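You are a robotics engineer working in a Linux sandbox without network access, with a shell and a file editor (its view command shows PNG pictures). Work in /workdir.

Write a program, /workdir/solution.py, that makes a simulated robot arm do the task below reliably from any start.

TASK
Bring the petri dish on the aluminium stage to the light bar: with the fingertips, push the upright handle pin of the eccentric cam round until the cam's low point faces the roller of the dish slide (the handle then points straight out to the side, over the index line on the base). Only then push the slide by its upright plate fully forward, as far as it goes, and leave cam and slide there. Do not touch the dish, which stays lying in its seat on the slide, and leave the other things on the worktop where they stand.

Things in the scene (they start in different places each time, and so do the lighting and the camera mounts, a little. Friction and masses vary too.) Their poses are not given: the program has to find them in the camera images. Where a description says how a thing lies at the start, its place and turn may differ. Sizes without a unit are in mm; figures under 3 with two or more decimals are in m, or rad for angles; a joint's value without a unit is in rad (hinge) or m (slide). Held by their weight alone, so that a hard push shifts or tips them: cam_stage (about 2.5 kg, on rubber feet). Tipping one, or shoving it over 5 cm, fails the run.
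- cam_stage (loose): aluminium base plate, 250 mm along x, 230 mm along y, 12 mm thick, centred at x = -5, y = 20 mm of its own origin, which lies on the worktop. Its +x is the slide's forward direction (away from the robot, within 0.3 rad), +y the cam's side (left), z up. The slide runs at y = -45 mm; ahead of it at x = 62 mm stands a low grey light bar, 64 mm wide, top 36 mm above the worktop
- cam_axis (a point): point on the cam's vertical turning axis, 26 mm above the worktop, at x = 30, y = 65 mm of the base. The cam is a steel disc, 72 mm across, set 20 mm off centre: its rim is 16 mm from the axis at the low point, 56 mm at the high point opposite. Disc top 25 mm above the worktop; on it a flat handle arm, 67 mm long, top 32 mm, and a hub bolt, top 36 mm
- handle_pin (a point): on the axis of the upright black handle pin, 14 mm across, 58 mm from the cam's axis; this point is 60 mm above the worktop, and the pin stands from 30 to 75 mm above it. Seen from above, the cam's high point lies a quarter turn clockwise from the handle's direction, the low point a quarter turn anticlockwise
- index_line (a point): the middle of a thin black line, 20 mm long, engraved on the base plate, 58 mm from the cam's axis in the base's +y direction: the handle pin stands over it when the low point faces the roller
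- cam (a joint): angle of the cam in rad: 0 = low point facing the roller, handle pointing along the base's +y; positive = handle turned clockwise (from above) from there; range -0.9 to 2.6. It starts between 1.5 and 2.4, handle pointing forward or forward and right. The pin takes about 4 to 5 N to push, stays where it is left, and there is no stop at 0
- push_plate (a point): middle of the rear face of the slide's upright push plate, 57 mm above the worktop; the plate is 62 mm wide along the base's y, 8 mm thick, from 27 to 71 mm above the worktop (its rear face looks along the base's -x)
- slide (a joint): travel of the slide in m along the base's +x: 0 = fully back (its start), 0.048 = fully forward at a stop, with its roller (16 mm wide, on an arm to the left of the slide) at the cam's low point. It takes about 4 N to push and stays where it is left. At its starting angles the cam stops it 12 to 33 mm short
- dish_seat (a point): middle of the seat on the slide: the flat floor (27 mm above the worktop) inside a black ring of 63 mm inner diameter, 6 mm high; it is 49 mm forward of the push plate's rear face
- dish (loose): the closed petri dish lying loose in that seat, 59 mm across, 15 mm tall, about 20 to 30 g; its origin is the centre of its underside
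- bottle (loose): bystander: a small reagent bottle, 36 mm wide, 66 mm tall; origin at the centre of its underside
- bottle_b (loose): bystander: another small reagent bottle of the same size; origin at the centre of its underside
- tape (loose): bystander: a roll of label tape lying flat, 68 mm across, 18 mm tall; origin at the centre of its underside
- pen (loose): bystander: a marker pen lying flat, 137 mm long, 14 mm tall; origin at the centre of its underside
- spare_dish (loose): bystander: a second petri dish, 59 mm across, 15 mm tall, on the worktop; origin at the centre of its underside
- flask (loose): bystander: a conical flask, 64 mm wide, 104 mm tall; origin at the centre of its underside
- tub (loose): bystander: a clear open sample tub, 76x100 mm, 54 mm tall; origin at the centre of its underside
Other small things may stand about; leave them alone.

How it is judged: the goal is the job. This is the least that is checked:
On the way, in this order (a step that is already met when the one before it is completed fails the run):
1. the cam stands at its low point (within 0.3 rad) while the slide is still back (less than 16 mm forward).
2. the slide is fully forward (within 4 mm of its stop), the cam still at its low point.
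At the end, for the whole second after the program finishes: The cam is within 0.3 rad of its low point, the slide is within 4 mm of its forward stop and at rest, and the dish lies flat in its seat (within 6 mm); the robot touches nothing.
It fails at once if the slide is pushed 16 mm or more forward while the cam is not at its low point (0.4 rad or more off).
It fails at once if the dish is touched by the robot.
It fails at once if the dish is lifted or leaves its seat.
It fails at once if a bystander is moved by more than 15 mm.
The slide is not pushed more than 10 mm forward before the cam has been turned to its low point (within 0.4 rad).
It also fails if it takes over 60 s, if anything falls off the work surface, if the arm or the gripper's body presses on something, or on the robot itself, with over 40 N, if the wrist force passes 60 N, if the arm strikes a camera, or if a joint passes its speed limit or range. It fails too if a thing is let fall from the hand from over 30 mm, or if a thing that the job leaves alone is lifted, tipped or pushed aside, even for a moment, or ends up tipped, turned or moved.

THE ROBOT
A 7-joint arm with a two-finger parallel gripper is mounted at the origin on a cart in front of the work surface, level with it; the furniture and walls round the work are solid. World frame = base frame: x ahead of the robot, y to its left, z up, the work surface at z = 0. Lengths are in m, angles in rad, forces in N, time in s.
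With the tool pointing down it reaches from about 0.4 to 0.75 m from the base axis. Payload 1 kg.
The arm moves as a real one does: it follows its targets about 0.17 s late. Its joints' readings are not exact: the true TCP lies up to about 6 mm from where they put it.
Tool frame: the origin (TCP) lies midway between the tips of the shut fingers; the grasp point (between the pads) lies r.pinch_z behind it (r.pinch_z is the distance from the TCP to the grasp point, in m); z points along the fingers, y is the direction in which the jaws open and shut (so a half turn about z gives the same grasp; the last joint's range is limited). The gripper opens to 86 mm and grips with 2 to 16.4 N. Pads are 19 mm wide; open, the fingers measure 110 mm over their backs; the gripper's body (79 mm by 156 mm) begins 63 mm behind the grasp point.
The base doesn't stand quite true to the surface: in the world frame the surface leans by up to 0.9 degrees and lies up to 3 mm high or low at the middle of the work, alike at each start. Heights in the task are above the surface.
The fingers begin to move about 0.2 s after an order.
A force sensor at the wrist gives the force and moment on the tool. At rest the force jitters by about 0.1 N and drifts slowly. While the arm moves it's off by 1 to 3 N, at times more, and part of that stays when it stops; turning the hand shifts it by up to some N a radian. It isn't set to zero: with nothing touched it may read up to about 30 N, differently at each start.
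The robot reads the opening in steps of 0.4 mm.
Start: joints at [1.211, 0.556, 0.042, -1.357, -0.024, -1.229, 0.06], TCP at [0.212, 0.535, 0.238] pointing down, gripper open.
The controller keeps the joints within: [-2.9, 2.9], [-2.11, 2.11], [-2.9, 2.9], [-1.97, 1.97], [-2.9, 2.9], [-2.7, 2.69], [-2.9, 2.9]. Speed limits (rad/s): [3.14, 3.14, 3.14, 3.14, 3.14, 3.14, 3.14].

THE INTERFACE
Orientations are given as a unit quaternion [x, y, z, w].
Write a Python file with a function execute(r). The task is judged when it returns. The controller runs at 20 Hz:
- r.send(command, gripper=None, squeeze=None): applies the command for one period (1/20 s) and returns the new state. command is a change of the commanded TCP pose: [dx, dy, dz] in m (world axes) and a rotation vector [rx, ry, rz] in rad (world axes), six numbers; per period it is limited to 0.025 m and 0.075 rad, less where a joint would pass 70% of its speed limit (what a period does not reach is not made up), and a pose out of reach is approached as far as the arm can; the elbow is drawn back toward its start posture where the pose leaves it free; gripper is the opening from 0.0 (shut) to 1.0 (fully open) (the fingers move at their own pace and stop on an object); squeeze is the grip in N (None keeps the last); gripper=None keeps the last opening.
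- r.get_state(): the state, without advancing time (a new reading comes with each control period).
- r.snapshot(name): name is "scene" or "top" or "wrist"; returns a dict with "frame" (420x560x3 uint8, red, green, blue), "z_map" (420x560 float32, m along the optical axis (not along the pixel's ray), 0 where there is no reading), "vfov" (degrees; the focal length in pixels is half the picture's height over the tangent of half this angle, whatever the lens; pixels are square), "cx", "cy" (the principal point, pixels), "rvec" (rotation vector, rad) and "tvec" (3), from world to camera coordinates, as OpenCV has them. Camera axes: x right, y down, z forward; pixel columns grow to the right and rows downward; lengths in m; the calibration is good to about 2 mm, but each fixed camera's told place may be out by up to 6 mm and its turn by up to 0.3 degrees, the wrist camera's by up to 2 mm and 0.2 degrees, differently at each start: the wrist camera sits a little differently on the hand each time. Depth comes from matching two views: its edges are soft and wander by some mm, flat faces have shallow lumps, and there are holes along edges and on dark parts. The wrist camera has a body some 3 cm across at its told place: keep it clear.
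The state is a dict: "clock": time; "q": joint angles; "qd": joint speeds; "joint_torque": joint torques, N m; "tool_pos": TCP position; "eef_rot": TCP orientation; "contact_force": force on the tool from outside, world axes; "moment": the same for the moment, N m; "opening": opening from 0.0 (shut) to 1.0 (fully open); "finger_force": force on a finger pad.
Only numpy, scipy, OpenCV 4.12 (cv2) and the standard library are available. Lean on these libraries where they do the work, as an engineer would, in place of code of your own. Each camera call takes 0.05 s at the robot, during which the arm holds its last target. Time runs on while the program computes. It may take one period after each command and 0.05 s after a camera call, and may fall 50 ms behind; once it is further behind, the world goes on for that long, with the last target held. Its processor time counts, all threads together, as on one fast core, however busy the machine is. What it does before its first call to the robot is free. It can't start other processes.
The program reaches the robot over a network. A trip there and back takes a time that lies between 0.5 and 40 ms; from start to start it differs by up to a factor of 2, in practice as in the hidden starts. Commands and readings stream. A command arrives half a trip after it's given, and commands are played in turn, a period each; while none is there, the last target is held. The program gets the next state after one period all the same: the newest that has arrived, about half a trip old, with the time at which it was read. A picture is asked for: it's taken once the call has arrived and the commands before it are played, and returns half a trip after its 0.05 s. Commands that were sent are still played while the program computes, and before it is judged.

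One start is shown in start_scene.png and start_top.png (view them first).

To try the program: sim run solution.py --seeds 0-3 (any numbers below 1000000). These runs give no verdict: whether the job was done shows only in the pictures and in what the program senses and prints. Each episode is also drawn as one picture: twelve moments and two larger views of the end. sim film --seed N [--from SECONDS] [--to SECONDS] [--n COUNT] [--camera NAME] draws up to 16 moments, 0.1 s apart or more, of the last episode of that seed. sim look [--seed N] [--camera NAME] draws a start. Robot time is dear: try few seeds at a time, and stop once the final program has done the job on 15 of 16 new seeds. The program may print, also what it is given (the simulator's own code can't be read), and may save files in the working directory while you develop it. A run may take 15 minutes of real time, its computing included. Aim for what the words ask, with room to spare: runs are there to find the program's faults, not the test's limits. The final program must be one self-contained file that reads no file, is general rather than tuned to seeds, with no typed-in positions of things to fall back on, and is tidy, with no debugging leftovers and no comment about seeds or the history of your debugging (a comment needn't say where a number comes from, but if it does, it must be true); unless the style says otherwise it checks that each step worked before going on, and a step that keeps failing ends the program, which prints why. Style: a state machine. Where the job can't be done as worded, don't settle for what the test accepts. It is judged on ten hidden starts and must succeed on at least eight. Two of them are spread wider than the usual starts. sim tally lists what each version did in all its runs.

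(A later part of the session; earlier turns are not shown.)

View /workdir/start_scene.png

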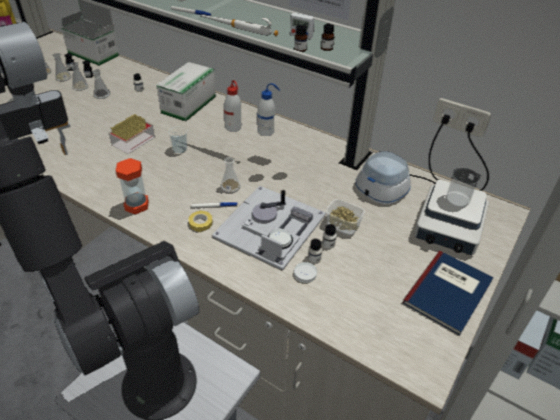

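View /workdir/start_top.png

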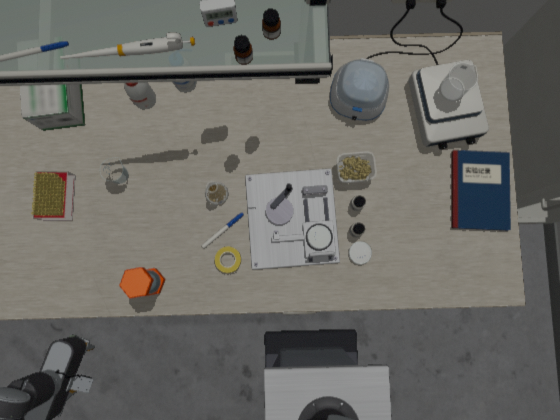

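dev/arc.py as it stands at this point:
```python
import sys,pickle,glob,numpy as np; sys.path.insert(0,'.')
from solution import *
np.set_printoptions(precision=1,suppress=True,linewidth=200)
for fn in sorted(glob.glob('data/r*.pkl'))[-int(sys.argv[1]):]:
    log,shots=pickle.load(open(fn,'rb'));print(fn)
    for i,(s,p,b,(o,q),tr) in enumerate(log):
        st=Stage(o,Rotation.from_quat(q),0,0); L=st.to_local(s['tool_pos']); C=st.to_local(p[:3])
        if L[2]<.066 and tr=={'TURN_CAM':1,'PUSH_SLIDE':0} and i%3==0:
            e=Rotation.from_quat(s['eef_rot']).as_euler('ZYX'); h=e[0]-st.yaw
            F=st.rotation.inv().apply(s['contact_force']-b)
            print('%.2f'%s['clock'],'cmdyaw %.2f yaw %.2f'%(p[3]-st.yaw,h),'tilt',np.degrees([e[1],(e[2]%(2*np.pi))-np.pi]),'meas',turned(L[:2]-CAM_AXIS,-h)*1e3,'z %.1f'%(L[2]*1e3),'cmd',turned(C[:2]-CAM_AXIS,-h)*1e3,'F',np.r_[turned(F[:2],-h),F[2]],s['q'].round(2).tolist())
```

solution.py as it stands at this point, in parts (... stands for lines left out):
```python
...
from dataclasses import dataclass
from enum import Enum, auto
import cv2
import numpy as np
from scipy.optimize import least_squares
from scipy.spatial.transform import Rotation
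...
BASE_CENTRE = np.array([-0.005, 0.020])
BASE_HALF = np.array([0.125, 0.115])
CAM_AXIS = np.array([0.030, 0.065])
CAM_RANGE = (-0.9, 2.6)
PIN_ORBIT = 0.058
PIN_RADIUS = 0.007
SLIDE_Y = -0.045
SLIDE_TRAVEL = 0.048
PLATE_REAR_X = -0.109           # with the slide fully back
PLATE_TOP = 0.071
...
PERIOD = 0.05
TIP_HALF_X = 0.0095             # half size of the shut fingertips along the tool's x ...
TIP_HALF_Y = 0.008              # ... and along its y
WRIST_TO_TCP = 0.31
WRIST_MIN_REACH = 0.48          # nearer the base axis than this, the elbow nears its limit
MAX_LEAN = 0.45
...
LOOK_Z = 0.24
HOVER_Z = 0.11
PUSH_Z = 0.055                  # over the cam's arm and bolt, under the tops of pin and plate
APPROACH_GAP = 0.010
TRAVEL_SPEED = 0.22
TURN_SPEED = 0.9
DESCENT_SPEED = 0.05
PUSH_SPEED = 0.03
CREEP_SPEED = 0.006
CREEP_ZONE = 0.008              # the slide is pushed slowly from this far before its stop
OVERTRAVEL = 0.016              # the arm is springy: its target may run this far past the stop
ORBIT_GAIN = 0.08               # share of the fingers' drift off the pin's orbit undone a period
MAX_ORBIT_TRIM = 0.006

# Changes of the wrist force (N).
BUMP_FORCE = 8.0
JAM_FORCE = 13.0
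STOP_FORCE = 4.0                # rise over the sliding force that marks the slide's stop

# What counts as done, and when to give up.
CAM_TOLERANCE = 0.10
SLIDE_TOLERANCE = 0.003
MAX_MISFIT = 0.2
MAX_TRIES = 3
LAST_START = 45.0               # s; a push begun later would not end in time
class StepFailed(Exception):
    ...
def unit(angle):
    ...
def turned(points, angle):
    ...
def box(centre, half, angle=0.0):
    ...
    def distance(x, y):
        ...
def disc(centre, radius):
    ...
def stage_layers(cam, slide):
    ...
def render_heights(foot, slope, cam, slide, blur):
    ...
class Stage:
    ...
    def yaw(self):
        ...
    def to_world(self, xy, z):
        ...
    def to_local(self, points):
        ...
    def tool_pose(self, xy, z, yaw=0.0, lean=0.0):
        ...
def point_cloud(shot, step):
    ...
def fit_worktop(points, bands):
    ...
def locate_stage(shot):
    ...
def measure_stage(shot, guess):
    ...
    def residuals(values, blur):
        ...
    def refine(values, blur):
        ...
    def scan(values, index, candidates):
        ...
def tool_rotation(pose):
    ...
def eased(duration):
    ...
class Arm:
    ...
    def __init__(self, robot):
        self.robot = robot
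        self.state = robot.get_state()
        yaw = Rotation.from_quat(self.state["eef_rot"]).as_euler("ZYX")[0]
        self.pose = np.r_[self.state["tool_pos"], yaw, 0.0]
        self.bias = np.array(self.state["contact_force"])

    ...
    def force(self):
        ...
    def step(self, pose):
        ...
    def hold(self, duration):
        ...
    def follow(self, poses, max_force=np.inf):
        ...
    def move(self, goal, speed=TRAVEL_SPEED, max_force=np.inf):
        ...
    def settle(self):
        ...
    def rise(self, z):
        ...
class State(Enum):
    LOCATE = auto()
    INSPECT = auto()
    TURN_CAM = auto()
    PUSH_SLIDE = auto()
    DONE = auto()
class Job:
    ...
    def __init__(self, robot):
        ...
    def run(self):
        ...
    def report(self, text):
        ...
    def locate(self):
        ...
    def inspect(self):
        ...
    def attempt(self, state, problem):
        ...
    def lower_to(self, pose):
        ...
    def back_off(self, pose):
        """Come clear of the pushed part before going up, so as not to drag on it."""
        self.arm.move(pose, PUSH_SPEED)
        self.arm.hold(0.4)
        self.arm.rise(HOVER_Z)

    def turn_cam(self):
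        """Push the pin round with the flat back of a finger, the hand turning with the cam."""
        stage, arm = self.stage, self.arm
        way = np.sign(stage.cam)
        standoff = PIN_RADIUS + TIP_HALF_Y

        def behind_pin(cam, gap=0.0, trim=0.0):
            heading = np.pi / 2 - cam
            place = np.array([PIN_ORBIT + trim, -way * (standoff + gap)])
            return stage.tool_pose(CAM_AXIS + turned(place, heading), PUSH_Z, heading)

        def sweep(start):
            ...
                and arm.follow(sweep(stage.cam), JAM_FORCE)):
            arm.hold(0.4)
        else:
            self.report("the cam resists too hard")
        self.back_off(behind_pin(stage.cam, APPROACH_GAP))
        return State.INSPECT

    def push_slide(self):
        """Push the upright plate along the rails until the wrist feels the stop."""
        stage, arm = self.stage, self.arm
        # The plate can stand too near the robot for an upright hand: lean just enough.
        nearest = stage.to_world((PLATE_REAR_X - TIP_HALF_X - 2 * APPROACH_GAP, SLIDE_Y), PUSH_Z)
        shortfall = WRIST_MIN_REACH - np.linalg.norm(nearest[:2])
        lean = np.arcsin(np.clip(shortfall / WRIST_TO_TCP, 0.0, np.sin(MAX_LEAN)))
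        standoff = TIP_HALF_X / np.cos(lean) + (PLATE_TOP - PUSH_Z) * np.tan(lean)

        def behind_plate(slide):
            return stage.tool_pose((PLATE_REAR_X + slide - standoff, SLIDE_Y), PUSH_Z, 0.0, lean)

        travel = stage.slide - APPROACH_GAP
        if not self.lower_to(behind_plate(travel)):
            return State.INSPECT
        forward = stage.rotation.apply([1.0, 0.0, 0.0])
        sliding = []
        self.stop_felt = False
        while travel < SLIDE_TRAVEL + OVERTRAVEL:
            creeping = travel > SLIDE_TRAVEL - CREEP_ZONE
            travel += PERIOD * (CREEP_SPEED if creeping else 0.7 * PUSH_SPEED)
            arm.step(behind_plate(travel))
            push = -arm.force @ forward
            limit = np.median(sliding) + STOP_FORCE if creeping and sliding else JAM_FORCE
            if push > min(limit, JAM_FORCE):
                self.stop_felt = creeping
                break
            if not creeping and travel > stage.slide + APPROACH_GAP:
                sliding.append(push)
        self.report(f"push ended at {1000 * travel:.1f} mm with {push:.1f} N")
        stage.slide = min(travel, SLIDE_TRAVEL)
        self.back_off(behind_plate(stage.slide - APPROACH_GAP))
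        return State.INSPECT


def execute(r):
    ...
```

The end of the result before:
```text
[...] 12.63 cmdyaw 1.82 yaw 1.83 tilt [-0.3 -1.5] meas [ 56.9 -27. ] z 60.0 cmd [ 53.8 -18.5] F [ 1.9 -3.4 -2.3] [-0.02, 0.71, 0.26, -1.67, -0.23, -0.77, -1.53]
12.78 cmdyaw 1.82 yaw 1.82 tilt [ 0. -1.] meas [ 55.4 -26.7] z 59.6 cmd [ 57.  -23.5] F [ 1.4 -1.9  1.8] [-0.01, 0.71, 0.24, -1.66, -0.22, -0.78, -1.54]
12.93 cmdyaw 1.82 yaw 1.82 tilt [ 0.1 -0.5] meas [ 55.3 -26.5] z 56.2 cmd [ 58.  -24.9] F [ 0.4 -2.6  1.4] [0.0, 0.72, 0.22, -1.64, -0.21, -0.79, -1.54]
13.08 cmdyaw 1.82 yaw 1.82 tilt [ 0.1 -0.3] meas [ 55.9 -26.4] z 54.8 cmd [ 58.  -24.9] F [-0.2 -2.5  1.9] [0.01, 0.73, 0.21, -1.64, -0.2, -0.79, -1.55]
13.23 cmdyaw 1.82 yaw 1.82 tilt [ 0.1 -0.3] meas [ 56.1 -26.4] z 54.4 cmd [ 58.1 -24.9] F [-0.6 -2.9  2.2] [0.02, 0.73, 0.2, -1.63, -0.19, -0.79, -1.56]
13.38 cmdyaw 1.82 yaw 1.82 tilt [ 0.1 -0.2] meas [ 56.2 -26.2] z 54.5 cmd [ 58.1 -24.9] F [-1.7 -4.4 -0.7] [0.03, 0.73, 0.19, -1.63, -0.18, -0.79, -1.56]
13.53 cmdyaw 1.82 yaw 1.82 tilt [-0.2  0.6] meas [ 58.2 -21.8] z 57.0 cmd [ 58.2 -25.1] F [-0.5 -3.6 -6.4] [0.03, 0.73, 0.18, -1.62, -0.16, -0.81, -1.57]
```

```bash
cd /workdir; python3 - <<'E'
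s=open('solution.py').read()
def rep(a,b):
    global s
    assert s.count(a)==1,a
    s=s.replace(a,b)
rep("""OVERTRAVEL = 0.016              # the arm is springy: its target may run this far past the stop
ORBIT_GAIN = 0.08               # share of the fingers' drift off the pin's orbit undone a period
MAX_ORBIT_TRIM = 0.006
""","""OVERTRAVEL = 0.020              # the arm is springy: its target may run this far past a goal
PUSH_ACCELERATION = 0.06        # m/s^2
CAM_SLOWDOWN = 1.3              # 1/s; the pin's speed over the way it has left to go
CAM_COAST = 0.02                # rad the cam turns on while the arm reverses
""")
a=s.index("        def behind_pin(cam, gap=0.0, trim"); b=s.index("    def push_slide")
s=s[:a]+'''        def behind_pin(cam, gap=0.0):
            heading = np.pi / 2 - cam
            place = np.array([PIN_ORBIT, -way * (standoff + gap)])
            return stage.tool_pose(CAM_AXIS + turned(place, heading), PUSH_Z, heading)

        def cam_at_finger():
            """The cam's angle if the pin lies against the finger, from the arm's readings."""
            heading = arm.yaw - stage.yaw
            tip = turned(stage.to_local(arm.state["tool_pos"])[:2] - CAM_AXIS, -heading)
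            return np.pi / 2 - heading - np.arctan2(tip[1] + way * standoff, PIN_ORBIT)

        def sweep(target):
            """Poses along the arc, until the finger itself (not its target) has arrived."""
            speed = CREEP_SPEED
            while way * target > -OVERTRAVEL / PIN_ORBIT:
                left = way * cam_at_finger()
                if left < CAM_COAST:
                    return
                wanted = np.clip(CAM_SLOWDOWN * left * PIN_ORBIT, CREEP_SPEED, PUSH_SPEED)
                speed = min(wanted, speed + PUSH_ACCELERATION * PERIOD)
                target -= way * speed * PERIOD / PIN_ORBIT
                yield behind_pin(target)

        if not self.lower_to(behind_pin(stage.cam, APPROACH_GAP)):
            return State.INSPECT
        if not (arm.move(behind_pin(stage.cam), PUSH_SPEED / 2, JAM_FORCE)
                and arm.follow(sweep(stage.cam), JAM_FORCE)):
            self.report("the cam resists too hard")
        stage.cam = cam_at_finger()
        self.back_off(behind_pin(stage.cam, APPROACH_GAP))
        return State.INSPECT

'''+s[b:]
rep("""        yaw = Rotation.from_quat(self.state["eef_rot"]).as_euler("ZYX")[0]
        self.pose = np.r_[self.state["tool_pos"], yaw, 0.0]
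        self.bias = np.array(self.state["contact_force"])
""","""        self.pose = np.r_[self.state["tool_pos"], self.yaw, 0.0]
        self.bias = np.array(self.state["contact_force"])

    @property
    def yaw(self):
        return Rotation.from_quat(self.state["eef_rot"]).as_euler("ZYX")[0]
""")
rep("self.arm.move(pose, PUSH_SPEED)\n","self.arm.move(pose, DESCENT_SPEED)\n")
rep("""        self.report(f"push ended at {1000 * travel:.1f} mm with {push:.1f} N")
        stage.slide = min(travel, SLIDE_TRAVEL)
""","""        stage.slide = stage.to_local(arm.state["tool_pos"])[0] + standoff - PLATE_REAR_X
        self.report(f"push ended at {1000 * stage.slide:.1f} mm with {push:.1f} N")
""")
open('solution.py','w').write(s)
E
cat solution.py dev/tail.py | sed '/^Job.back_off=bo/d' > dev/dbg.py; sim run dev/dbg.py --seeds 3-5; python3 dev/arc.py 3 | awk '/pkl/ || ($3>1.35)' | cut -c1-125
```

```text
seed 3: ran (28.64 s, 0.13 s of it while the program computed)
  peaks (forces smoothed over 0.04 s; joint_speed as a share of its limit): {'wrist_N': 10.76, 'joint_speed': 0.35}
  printed:
    [  4.0 s] cam 2.182 rad, slide 0.7 mm, misfit 0.04
    [ 16.7 s] cam 0.021 rad, slide 0.3 mm, misfit 0.05
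    [ 24.3 s] push ended at 45.1 mm with 8.7 N
    [ 27.3 s] cam 0.017 rad, slide 48.0 mm, misfit 0.04
    [ 27.3 s] done: cam at its low point, slide at its stop
    stage [ 0.5324 -0.0658 -0.0015] 0.041
seed 4: ran (27.69 s, 0.18 s of it while the program computed)
  peaks (forces smoothed over 0.04 s; joint_speed as a share of its limit): {'wrist_N': 10.34, 'joint_speed': 0.33}
  printed:
    [  4.1 s] cam 1.932 rad, slide -0.1 mm, misfit 0.04
    [ 15.9 s] cam -0.007 rad, slide 0.2 mm, misfit 0.04
    [ 23.3 s] push ended at 44.4 mm with 8.7 N
    [ 26.3 s] cam 0.009 rad, slide 48.1 mm, misfit 0.04
    [ 26.3 s] done: cam at its low point, slide at its stop
    stage [ 0.5672 -0.0912 -0.0044] -0.256
seed 5: ran (26.64 s, 0.23 s of it while the program computed)
  peaks (forces smoothed over 0.04 s; joint_speed as a share of its limit): {'wrist_N': 10.19, 'joint_speed': 0.34}
  printed:
    [  3.4 s] cam 1.793 rad, slide 0.8 mm, misfit 0.03
    [ 15.1 s] cam 0.057 rad, slide 1.0 mm, misfit 0.04
    [ 22.3 s] push ended at 43.8 mm with 8.1 N
    [ 25.2 s] cam 0.048 rad, slide 48.5 mm, misfit 0.04
    [ 25.2 s] done: cam at its low point, slide at its stop
    stage [ 0.5839  0.1133 -0.0007] -0.14
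seed 3 drawn, picture: /workdir/pics/film_13_3.png
seed 4 drawn, picture: /workdir/pics/film_13_4.png
seed 5 drawn, picture: /workdir/pics/film_13_5.png
3 run
data/r1799217816.46.pkl
11.83 cmdyaw 1.41 yaw 1.35 tilt [-0.5 -1.1] meas [ 58.9 -24.4] z 55.9 cmd [ 58.8 -11.2] F [ 2.  -5.4 -5.4] [-0.04, 0.75, 0.27
11.98 cmdyaw 1.49 yaw 1.42 tilt [-0.5 -1.2] meas [ 59.  -24.5] z 56.0 cmd [ 58.8 -11.4] F [ 2.7 -5.6 -5.5] [-0.04, 0.75, 0.27
12.13 cmdyaw 1.55 yaw 1.49 tilt [-0.5 -1.2] meas [ 59.1 -24.5] z 56.0 cmd [ 58.7 -11.9] F [ 2.7 -6.  -4.6] [-0.04, 0.74, 0.27
12.28 cmdyaw 1.59 yaw 1.55 tilt [-0.4 -1.2] meas [ 59.2 -24.7] z 56.0 cmd [ 58.6 -12.6] F [ 2.2 -4.9 -4.3] [-0.03, 0.73, 0.27
12.43 cmdyaw 1.63 yaw 1.60 tilt [-0.3 -1.1] meas [ 59.3 -24.7] z 55.9 cmd [ 58.4 -13.4] F [ 1.  -5.1 -4.3] [-0.03, 0.73, 0.27
12.58 cmdyaw 1.65 yaw 1.64 tilt [-0.3 -1. ] meas [ 59.9 -22.8] z 55.8 cmd [ 58.3 -13.9] F [ 2.6 -5.6 -2.4] [-0.02, 0.73, 0.26
12.73 cmdyaw 1.67 yaw 1.66 tilt [-0.3 -0.9] meas [ 60.2 -22.1] z 55.8 cmd [ 58.2 -14.3] F [ 2.4 -5.1 -1.5] [-0.02, 0.73, 0.26
12.88 cmdyaw 1.69 yaw 1.68 tilt [-0.2 -0.9] meas [ 60.2 -22.1] z 55.8 cmd [ 58.1 -14.4] F [ 2.4 -5.2 -1.4] [-0.01, 0.72, 0.25
13.03 cmdyaw 1.67 yaw 1.68 tilt [-0.3 -0.8] meas [ 60.4 -21.2] z 55.8 cmd [ 57.5 -17.2] F [ 2.5 -5.4 -0.9] [-0.0, 0.72, 0.24,
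13.18 cmdyaw 1.60 yaw 1.64 tilt [-0.  -0.2] meas [ 58.1 -18.7] z 57.5 cmd [ 56.5 -24.5] F [0.9 0.3 0.2] [0.01, 0.73, 0.21, -1
13.33 cmdyaw 1.55 yaw 1.58 tilt [ 0.1 -0.1] meas [ 54.9 -22.4] z 55.3 cmd [ 57.3 -26.6] F [-0.1  0.4  0.5] [0.02, 0.75, 0.19,
13.48 cmdyaw 1.55 yaw 1.56 tilt [ 0. -0.] meas [ 57.  -24.4] z 53.9 cmd [ 57.8 -25.3] F [ 0.4 -0.3  0. ] [0.03, 0.76, 0.18, -
13.63 cmdyaw 1.55 yaw 1.55 tilt [ 0. -0.] meas [ 56.8 -24.8] z 53.7 cmd [ 58.1 -24.9] F [ 0.5 -0.1 -0.2] [0.04, 0.76, 0.17, -
13.78 cmdyaw 1.55 yaw 1.55 tilt [ 0. -0.] meas [ 57.1 -24.9] z 53.7 cmd [ 58.1 -24.8] F [0.3 0.  0. ] [0.04, 0.76, 0.16, -1.5
13.93 cmdyaw 1.55 yaw 1.55 tilt [0.  0.4] meas [ 57.1 -23.1] z 55.9 cmd [ 58.2 -25. ] F [ 0.6  0.  -1. ] [0.04, 0.76, 0.15, -
data/r1799217817.35.pkl
10.32 cmdyaw 1.36 yaw 1.30 tilt [-0.4 -0.7] meas [ 59.2 -23.5] z 53.1 cmd [ 58.8 -11.2] F [ 2.  -4.5  1.9] [0.21, 0.96, 0.3, 
10.47 cmdyaw 1.44 yaw 1.37 tilt [-0.5 -0.7] meas [ 59.5 -23.3] z 53.2 cmd [ 58.8 -11.3] F [ 2.7 -4.9  1.4] [0.21, 0.95, 0.31,
10.62 cmdyaw 1.50 yaw 1.45 tilt [-0.5 -0.7] meas [ 59.9 -23. ] z 53.2 cmd [ 58.8 -11.7] F [ 2.5 -4.9  1.2] [0.21, 0.94, 0.31,
10.77 cmdyaw 1.55 yaw 1.51 tilt [-0.5 -0.7] meas [ 60.2 -22.9] z 53.2 cmd [ 58.6 -12.3] F [ 2.7 -5.3  1.2] [0.22, 0.94, 0.31,
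10.92 cmdyaw 1.59 yaw 1.56 tilt [-0.4 -0.8] meas [ 60.4 -22.8] z 53.2 cmd [ 58.5 -13.1] F [ 1.5 -4.3  1.9] [0.22, 0.93, 0.31,
11.07 cmdyaw 1.62 yaw 1.60 tilt [-0.4 -0.7] meas [ 60.9 -22. ] z 53.2 cmd [ 58.3 -13.7] F [ 1.5 -5.2  2.5] [0.22, 0.93, 0.31,
11.22 cmdyaw 1.64 yaw 1.63 tilt [-0.4 -0.5] meas [ 61.5 -19.9] z 53.2 cmd [ 58.2 -14.2] F [ 1.5 -4.8  1.4] [0.23, 0.93, 0.3, 
11.37 cmdyaw 1.65 yaw 1.64 tilt [-0.4 -0.4] meas [ 61.8 -18.8] z 53.3 cmd [ 58.  -15.4] F [ 2.  -4.3  1. ] [0.23, 0.93, 0.29,
11.52 cmdyaw 1.59 yaw 1.63 tilt [-0.3 -0.1] meas [ 61.7 -17.6] z 53.7 cmd [ 56.9 -23.1] F [ 2.3 -2.6 -3.1] [0.24, 0.93, 0.28,
11.67 cmdyaw 1.56 yaw 1.58 tilt [0.  0.1] meas [ 57.8 -21.3] z 54.3 cmd [ 57.3 -26.6] F [ 0.5 -0.2  0.7] [0.24, 0.94, 0.27, -
11.82 cmdyaw 1.56 yaw 1.56 tilt [0.1 0.1] meas [ 57. -24.] z 53.6 cmd [ 57.9 -25.3] F [-0.4  1.1  0.1] [0.25, 0.95, 0.25, -1.
11.97 cmdyaw 1.56 yaw 1.56 tilt [0.  0.1] meas [ 58.4 -24.3] z 53.7 cmd [ 58. -25.] F [0.  1.  0.2] [0.25, 0.95, 0.25, -1.14,
12.12 cmdyaw 1.56 yaw 1.55 tilt [0.1 0. ] meas [ 57.8 -24.7] z 53.9 cmd [ 58.1 -24.9] F [0.  0.2 0. ] [0.25, 0.95, 0.24, -1.1
12.27 cmdyaw 1.56 yaw 1.55 tilt [0.2 0.4] meas [ 57.5 -23.5] z 56.1 cmd [ 58.2 -25.1] F [ 0.6 -0.  -0. ] [0.26, 0.95, 0.23, -
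data/r1799217821.95.pkl
11.37 cmdyaw 1.40 yaw 1.34 tilt [-0.4 -0.7] meas [ 59.5 -23.1] z 53.0 cmd [ 58.8 -11.3] F [-0.1 -3.9  1.8] [-0.11, 0.88, 0.29
11.52 cmdyaw 1.47 yaw 1.42 tilt [-0.4 -0.7] meas [ 59.6 -23.1] z 53.0 cmd [ 58.8 -11.5] F [ 0.4 -4.9  0.9] [-0.11, 0.87, 0.29
11.67 cmdyaw 1.53 yaw 1.48 tilt [-0.5 -0.7] meas [ 59.8 -23. ] z 53.1 cmd [ 58.7 -12.1] F [ 0.6 -5.2  1.2] [-0.11, 0.86, 0.29
11.82 cmdyaw 1.58 yaw 1.54 tilt [-0.4 -0.7] meas [ 59.9 -23.1] z 53.1 cmd [ 58.5 -12.8] F [-0.5 -4.9  1.5] [-0.11, 0.86, 0.29
11.97 cmdyaw 1.61 yaw 1.59 tilt [-0.3 -0.5] meas [ 60.5 -21. ] z 53.1 cmd [ 58.4 -13.6] F [-1.1 -4.5  2.1] [-0.1, 0.85, 0.29,
12.12 cmdyaw 1.63 yaw 1.61 tilt [-0.3 -0.3] meas [ 61.2 -18.5] z 53.1 cmd [ 58.2 -14.1] F [ 0.3 -5.   0.4] [-0.09, 0.85, 0.28
12.27 cmdyaw 1.61 yaw 1.62 tilt [-0.3 -0.2] meas [ 61.5 -16.7] z 53.1 cmd [ 57.6 -18.2] F [ 1.9 -4.8  0.4] [-0.09, 0.85, 0.27
12.42 cmdyaw 1.56 yaw 1.60 tilt [0.2 0.5] meas [ 58.6 -15.4] z 55.0 cmd [ 57.  -26.4] F [-1.4  1.7  0.2] [-0.08, 0.85, 0.26, 
12.57 cmdyaw 1.55 yaw 1.56 tilt [0.2 0.2] meas [ 55.7 -22.1] z 54.2 cmd [ 57.8 -25.5] F [-1.3  0.4 -0.2] [-0.08, 0.87, 0.24, 
12.72 cmdyaw 1.55 yaw 1.56 tilt [0.1 0.1] meas [ 58.2 -23.6] z 53.6 cmd [ 58.  -25.1] F [-0.7  0.6  0. ] [-0.07, 0.87, 0.23, 
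12.87 cmdyaw 1.55 yaw 1.55 tilt [0.1 0. ] meas [ 57.8 -24.5] z 53.7 cmd [ 58.1 -24.9] F [-1.   0.2 -0.2] [-0.07, 0.88, 0.22, 
13.02 cmdyaw 1.55 yaw 1.55 tilt [0.1 0.2] meas [ 58.  -24.1] z 55.0 cmd [ 58.1 -25. ] F [-0.5  0.3  0.1] [-0.06, 0.88, 0.22, 
13.17 cmdyaw 1.55 yaw 1.55 tilt [0.2 0.7] meas [ 57.4 -22.1] z 63.6 cmd [ 58.3 -25.2] F [-0.9  0.1 -1.8] [-0.06, 0.87, 0.21,
```

```bash
cd /workdir; sim run solution.py --seeds 100-107 | grep -v drawn; sed -n 18,64p solution.py
```

```text
seed 100: ran (27.61 s, 0.05 s of it while the program computed)
  peaks (forces smoothed over 0.04 s; joint_speed as a share of its limit): {'wrist_N': 10.69, 'joint_speed': 0.34}
  printed:
    [  3.9 s] cam 1.981 rad, slide 1.1 mm, misfit 0.04
    [ 15.8 s] cam -0.041 rad, slide 1.0 mm, misfit 0.04
    [ 23.4 s] push ended at 46.7 mm with 8.6 N
    [ 26.2 s] cam -0.043 rad, slide 48.9 mm, misfit 0.04
    [ 26.2 s] done: cam at its low point, slide at its stop
seed 101: ran (28.58 s, 0.23 s of it while the program computed)
  peaks (forces smoothed over 0.04 s; joint_speed as a share of its limit): {'wrist_N': 10.31, 'joint_speed': 0.34}
  printed:
    [  3.7 s] cam 2.317 rad, slide 0.5 mm, misfit 0.04
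    [ 16.6 s] cam -0.019 rad, slide 0.2 mm, misfit 0.05
    [ 24.3 s] push ended at 45.9 mm with 8.4 N
    [ 27.2 s] cam -0.028 rad, slide 48.0 mm, misfit 0.04
    [ 27.2 s] done: cam at its low point, slide at its stop
seed 102: ran (26.64 s, 0.18 s of it while the program computed)
  peaks (forces smoothed over 0.04 s; joint_speed as a share of its limit): {'wrist_N': 10.75, 'joint_speed': 0.33}
  printed:
    [  3.9 s] cam 1.618 rad, slide 1.2 mm, misfit 0.03
    [ 15.1 s] cam 0.023 rad, slide 1.4 mm, misfit 0.05
    [ 22.3 s] push ended at 44.5 mm with 8.5 N
    [ 25.2 s] cam 0.022 rad, slide 48.5 mm, misfit 0.04
    [ 25.2 s] done: cam at its low point, slide at its stop
seed 103: ran (27.69 s, 0.18 s of it while the program computed)
  peaks (forces smoothed over 0.04 s; joint_speed as a share of its limit): {'wrist_N': 10.55, 'joint_speed': 0.32}
  printed:
    [  3.5 s] cam 2.110 rad, slide 0.1 mm, misfit 0.05
    [ 15.6 s] cam -0.011 rad, slide 1.1 mm, misfit 0.05
    [ 23.4 s] push ended at 46.4 mm with 8.4 N
    [ 26.3 s] cam -0.000 rad, slide 49.0 mm, misfit 0.05
    [ 26.3 s] done: cam at its low point, slide at its stop
seed 104: ran (28.07 s, 0.11 s of it while the program computed)
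  peaks (forces smoothed over 0.04 s; joint_speed as a share of its limit): {'wrist_N': 9.97, 'joint_speed': 0.33}
  printed:
    [  3.5 s] cam 2.277 rad, slide 0.8 mm, misfit 0.04
    [ 16.2 s] cam -0.026 rad, slide 0.7 mm, misfit 0.04
    [ 23.8 s] push ended at 45.9 mm with 8.2 N
    [ 26.7 s] cam -0.016 rad, slide 48.3 mm, misfit 0.04
    [ 26.7 s] done: cam at its low point, slide at its stop
seed 105: ran (26.58 s, 0.23 s of it while the program computed)
  peaks (forces smoothed over 0.04 s; joint_speed as a share of its limit): {'wrist_N': 10.4, 'joint_speed': 0.33}
  printed:
    [  3.2 s] cam 1.722 rad, slide 1.7 mm, misfit 0.04
    [ 14.7 s] cam 0.031 rad, slide 1.7 mm, misfit 0.05
    [ 22.3 s] push ended at 45.0 mm with 8.6 N
    [ 25.2 s] cam 0.032 rad, slide 49.1 mm, misfit 0.05
    [ 25.2 s] done: cam at its low point, slide at its stop
seed 106: ran (27.14 s, 0.13 s of it while the program computed)
  peaks (forces smoothed over 0.04 s; joint_speed as a share of its limit): {'wrist_N': 10.57, 'joint_speed': 0.33}
  printed:
    [  4.0 s] cam 1.806 rad, slide 2.0 mm, misfit 0.05
    [ 15.5 s] cam 0.020 rad, slide 1.6 mm, misfit 0.05
    [ 22.9 s] push ended at 45.5 mm with 8.6 N
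    [ 25.8 s] cam 0.024 rad, slide 49.2 mm, misfit 0.04
    [ 25.8 s] done: cam at its low point, slide at its stop
seed 107: ran (27.38 s, 0.12 s of it while the program computed)
  peaks (forces smoothed over 0.04 s; joint_speed as a share of its limit): {'wrist_N': 10.54, 'joint_speed': 0.32}
  printed:
    [  3.9 s] cam 1.893 rad, slide 0.1 mm, misfit 0.04
    [ 15.8 s] cam 0.028 rad, slide 0.6 mm, misfit 0.04
    [ 23.1 s] push ended at 44.7 mm with 8.6 N
    [ 26.0 s] cam 0.029 rad, slide 48.5 mm, misfit 0.03
    [ 26.0 s] done: cam at its low point, slide at its stop
8 run
from scipy.optimize import least_squares
from scipy.spatial.transform import Rotation

# The stage, in its own frame (m).
BASE_CENTRE = np.array([-0.005, 0.020])
BASE_HALF = np.array([0.125, 0.115])
CAM_AXIS = np.array([0.030, 0.065])
CAM_RANGE = (-0.9, 2.6)
PIN_ORBIT = 0.058
PIN_RADIUS = 0.007
SLIDE_Y = -0.045
SLIDE_TRAVEL = 0.048
PLATE_REAR_X = -0.109           # with the slide fully back
PLATE_TOP = 0.071

# The robot.
PERIOD = 0.05
TIP_HALF_X = 0.0095             # half size of the shut fingertips along the tool's x ...
TIP_HALF_Y = 0.008              # ... and along its y
WRIST_TO_TCP = 0.31
WRIST_MIN_REACH = 0.48          # nearer the base axis than this, the elbow nears its limit
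MAX_LEAN = 0.45

# Heights of the TCP, clearances (m) and speeds (m/s, rad/s).
LOOK_Z = 0.24
HOVER_Z = 0.11
PUSH_Z = 0.055                  # over the cam's arm and bolt, under the tops of pin and plate
APPROACH_GAP = 0.010
TRAVEL_SPEED = 0.22
TURN_SPEED = 0.9
DESCENT_SPEED = 0.05
PUSH_SPEED = 0.03
CREEP_SPEED = 0.006
CREEP_ZONE = 0.008              # the slide is pushed slowly from this far before its stop
OVERTRAVEL = 0.020              # the arm is springy: its target may run this far past a goal
PUSH_ACCELERATION = 0.06        # m/s^2
CAM_SLOWDOWN = 1.3              # 1/s; the pin's speed over the way it has left to go
CAM_COAST = 0.02                # rad the cam turns on while the arm reverses

# Changes of the wrist force (N).
BUMP_FORCE = 8.0
JAM_FORCE = 13.0
STOP_FORCE = 4.0                # rise over the sliding force that marks the slide's stop

# What counts as done, and when to give up.
CAM_TOLERANCE = 0.10
SLIDE_TOLERANCE = 0.003
```

```bash
cd /workdir; sim run solution.py --seeds 108-115 | grep -v drawn; python3 - <<'E'
import glob,cv2,numpy as np
ims=[cv2.imread(glob.glob('pics/film_*_%d.png'%s)[0])[675:] for s in range(100,116)]
t=[cv2.resize(i[:,:600],(480,360),interpolation=cv2.INTER_AREA) for i in ims]
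cv2.imwrite('pics/a.png',np.vstack([np.hstack(t[k:k+4]) for k in range(0,16,4)]))
E
sim tally
```

View /workdir/pics/a.png

```text
seed 108: ran (28.42 s, 0.22 s of it while the program computed)
  peaks (forces smoothed over 0.04 s; joint_speed as a share of its limit): {'wrist_N': 10.36, 'joint_speed': 0.35}
  printed:
    [  3.6 s] cam 2.349 rad, slide 1.0 mm, misfit 0.03
    [ 16.5 s] cam -0.026 rad, slide 1.2 mm, misfit 0.04
    [ 24.2 s] push ended at 46.2 mm with 8.7 N
    [ 27.1 s] cam -0.018 rad, slide 48.4 mm, misfit 0.04
    [ 27.1 s] done: cam at its low point, slide at its stop
seed 109: ran (28.97 s, 0.07 s of it while the program computed)
  peaks (forces smoothed over 0.04 s; joint_speed as a share of its limit): {'wrist_N': 10.65, 'joint_speed': 0.36}
  printed:
    [  3.9 s] cam 2.362 rad, slide 1.0 mm, misfit 0.04
    [ 17.5 s] cam 0.042 rad, slide 1.1 mm, misfit 0.05
    [ 24.7 s] push ended at 44.8 mm with 8.3 N
    [ 27.6 s] cam 0.054 rad, slide 48.4 mm, misfit 0.05
    [ 27.6 s] done: cam at its low point, slide at its stop
seed 110: ran (28.07 s, 0.12 s of it while the program computed)
  peaks (forces smoothed over 0.04 s; joint_speed as a share of its limit): {'wrist_N': 10.51, 'joint_speed': 0.32}
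  printed:
    [  3.9 s] cam 2.008 rad, slide 0.6 mm, misfit 0.04
    [ 15.9 s] cam 0.019 rad, slide 1.2 mm, misfit 0.04
    [ 23.8 s] push ended at 46.5 mm with 8.4 N
    [ 26.7 s] cam 0.014 rad, slide 48.7 mm, misfit 0.04
    [ 26.7 s] done: cam at its low point, slide at its stop
seed 111: ran (27.42 s, 0.12 s of it while the program computed)
  peaks (forces smoothed over 0.04 s; joint_speed as a share of its limit): {'wrist_N': 10.58, 'joint_speed': 0.32}
  printed:
    [  3.8 s] cam 1.846 rad, slide 0.6 mm, misfit 0.03
    [ 15.5 s] cam 0.013 rad, slide 1.5 mm, misfit 0.04
    [ 23.1 s] push ended at 45.6 mm with 8.6 N
    [ 26.1 s] cam 0.008 rad, slide 48.6 mm, misfit 0.04
    [ 26.1 s] done: cam at its low point, slide at its stop
seed 112: ran (27.47 s, 0.21 s of it while the program computed)
  peaks (forces smoothed over 0.04 s; joint_speed as a share of its limit): {'wrist_N': 9.69, 'joint_speed': 0.34}
  printed:
    [  3.0 s] cam 2.206 rad, slide 0.1 mm, misfit 0.04
    [ 15.6 s] cam -0.016 rad, slide -0.1 mm, misfit 0.04
    [ 23.1 s] push ended at 44.7 mm with 8.6 N
    [ 26.0 s] cam -0.003 rad, slide 48.3 mm, misfit 0.03
    [ 26.0 s] done: cam at its low point, slide at its stop
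seed 113: ran (29.52 s, 0.22 s of it while the program computed)
  peaks (forces smoothed over 0.04 s; joint_speed as a share of its limit): {'wrist_N': 10.65, 'joint_speed': 0.35}
  printed:
    [  3.7 s] cam 2.380 rad, slide 1.1 mm, misfit 0.04
    [ 17.9 s] cam 0.074 rad, slide 1.5 mm, misfit 0.05
    [ 25.2 s] push ended at 44.1 mm with 8.6 N
    [ 28.2 s] cam 0.072 rad, slide 49.3 mm, misfit 0.04
    [ 28.2 s] done: cam at its low point, slide at its stop
seed 114: ran (28.62 s, 0.06 s of it while the program computed)
  peaks (forces smoothed over 0.04 s; joint_speed as a share of its limit): {'wrist_N': 10.62, 'joint_speed': 0.36}
  printed:
    [  3.7 s] cam 2.215 rad, slide 1.4 mm, misfit 0.04
    [ 16.9 s] cam 0.023 rad, slide 1.4 mm, misfit 0.05
    [ 24.4 s] push ended at 45.5 mm with 8.3 N
    [ 27.3 s] cam 0.021 rad, slide 48.4 mm, misfit 0.04
    [ 27.3 s] done: cam at its low point, slide at its stop
seed 115: ran (26.62 s, 0.16 s of it while the program computed)
  peaks (forces smoothed over 0.04 s; joint_speed as a share of its limit): {'wrist_N': 10.53, 'joint_speed': 0.32}
  printed:
    [  3.5 s] cam 1.829 rad, slide 1.5 mm, misfit 0.03
    [ 15.1 s] cam 0.051 rad, slide 1.3 mm, misfit 0.05
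    [ 22.3 s] push ended at 43.6 mm with 8.4 N
    [ 25.2 s] cam 0.054 rad, slide 48.8 mm, misfit 0.04
    [ 25.2 s] done: cam at its low point, slide at its stop
8 run
version 1, dev/grab.py: 4 runs, on seeds 0-3; peak wrist force 0 N, highest fall 0 mm, largest shift of a thing to be left alone 0 mm
version 2, dev/grab2.py: 2 runs, on seeds 1-2; peak wrist force 1 N, highest fall 0 mm, largest shift of a thing to be left alone 0 mm
version 3, dev/dbg.py: 2 runs, on seeds 0-1; peak wrist force 11 N, highest fall 0 mm, largest shift of a thing to be left alone 0 mm
version 4, dev/dbg.py: 1 runs, on seeds 1; peak wrist force 11 N, highest fall 0 mm, largest shift of a thing to be left alone 0 mm
version 5, dev/over.py: 1 runs, on seeds 3; peak wrist force 11 N, highest fall 0 mm, largest shift of a thing to be left alone 0 mm
version 6, dev/dbg.py: 3 runs, on seeds 3-5; peak wrist force 11 N, highest fall 0 mm, largest shift of a thing to be left alone 0 mm
version 7, solution.py as it stands: 16 runs, on seeds 100-115; peak wrist force 11 N, highest fall 0 mm, largest shift of a thing to be left alone 0 mm
```

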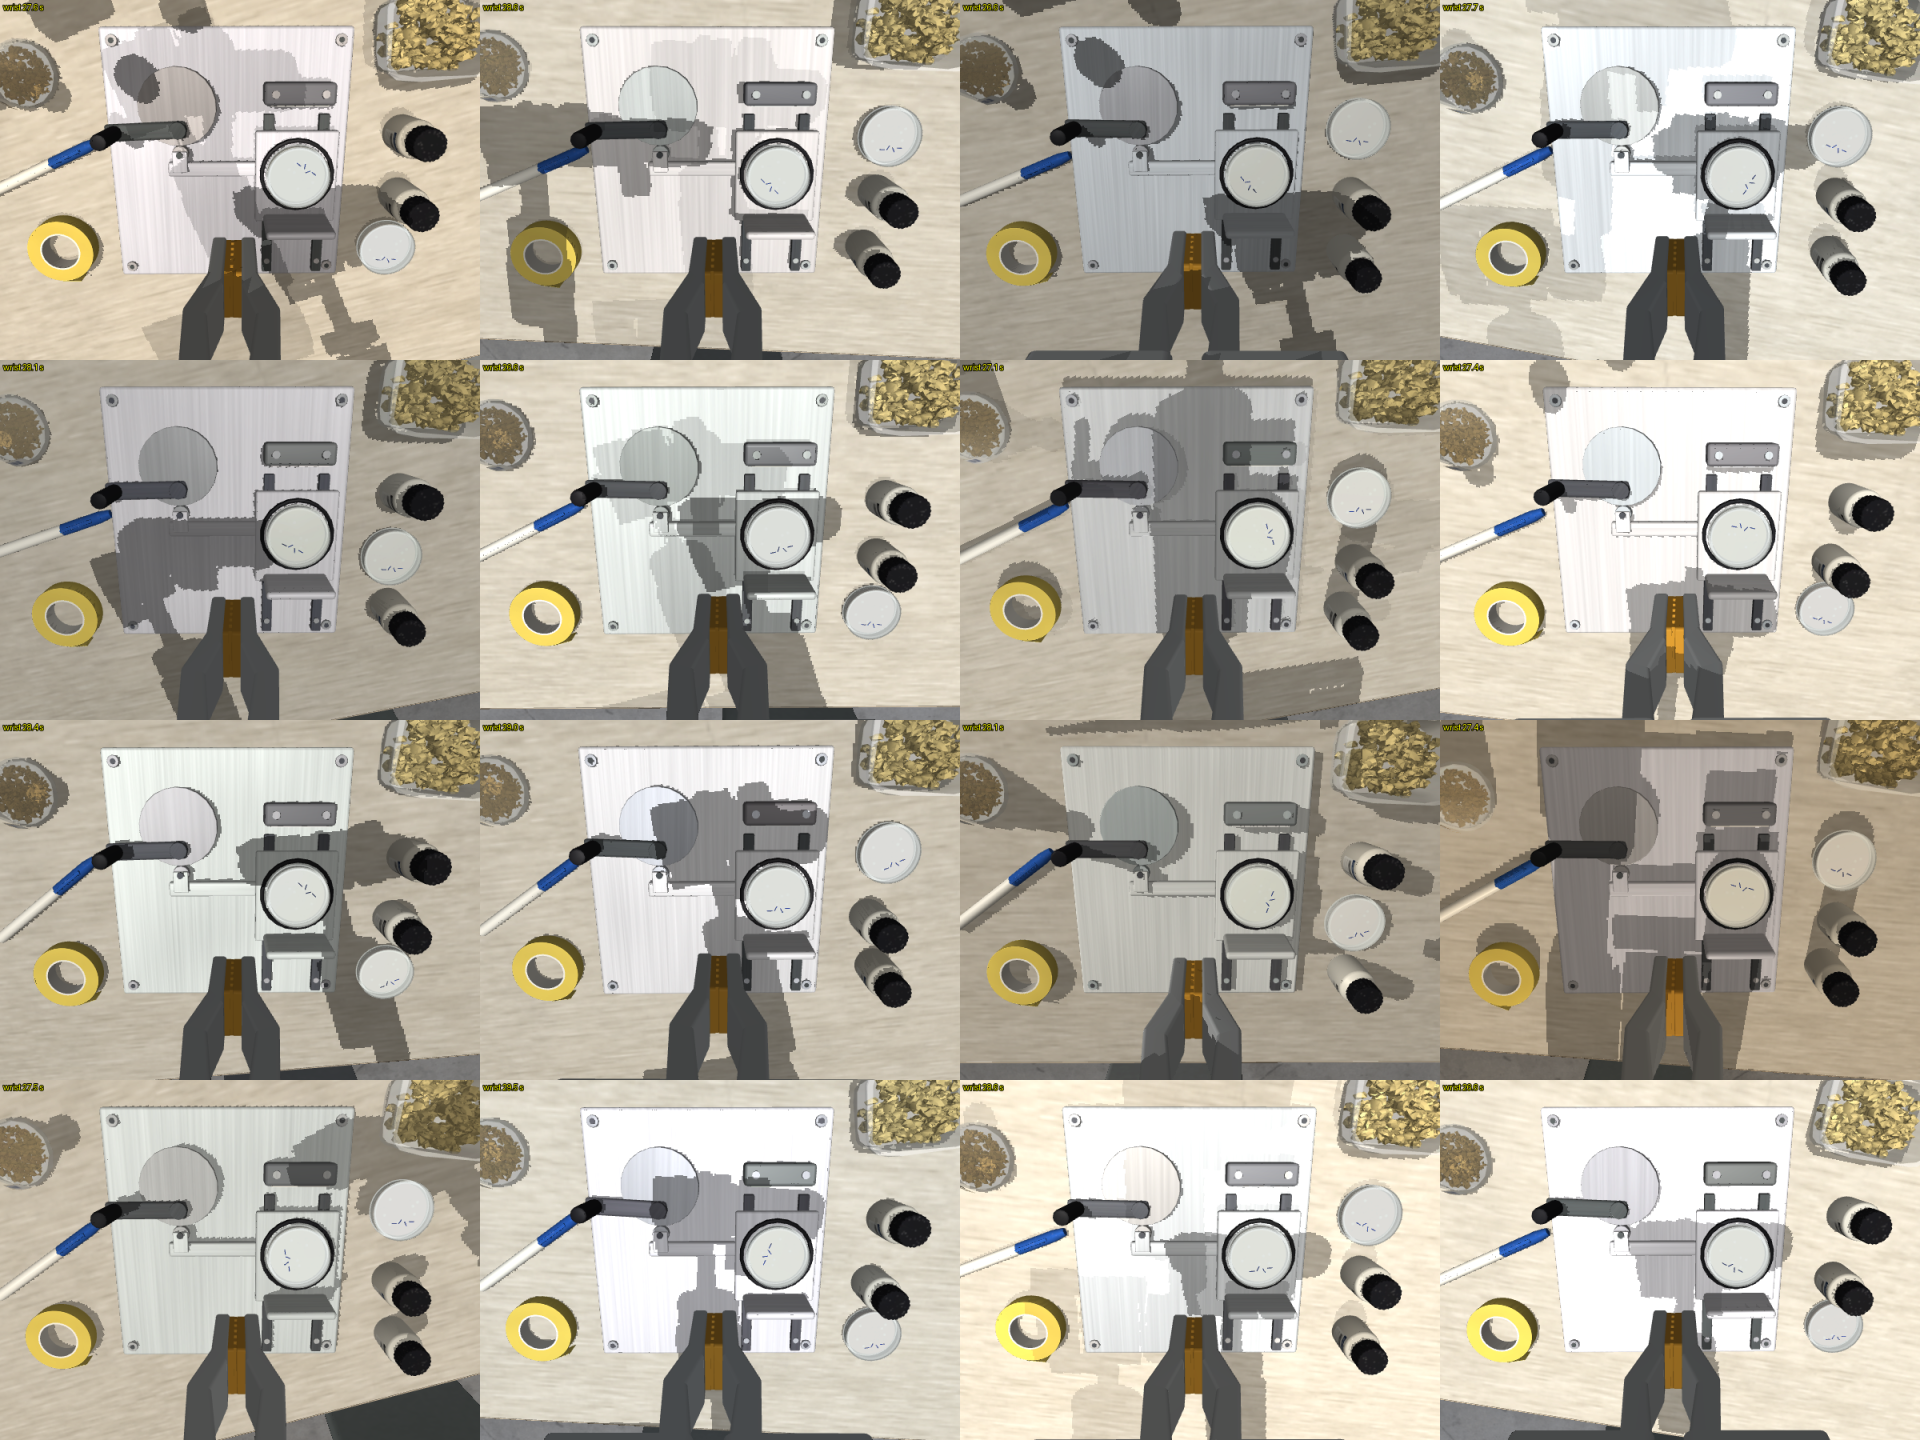

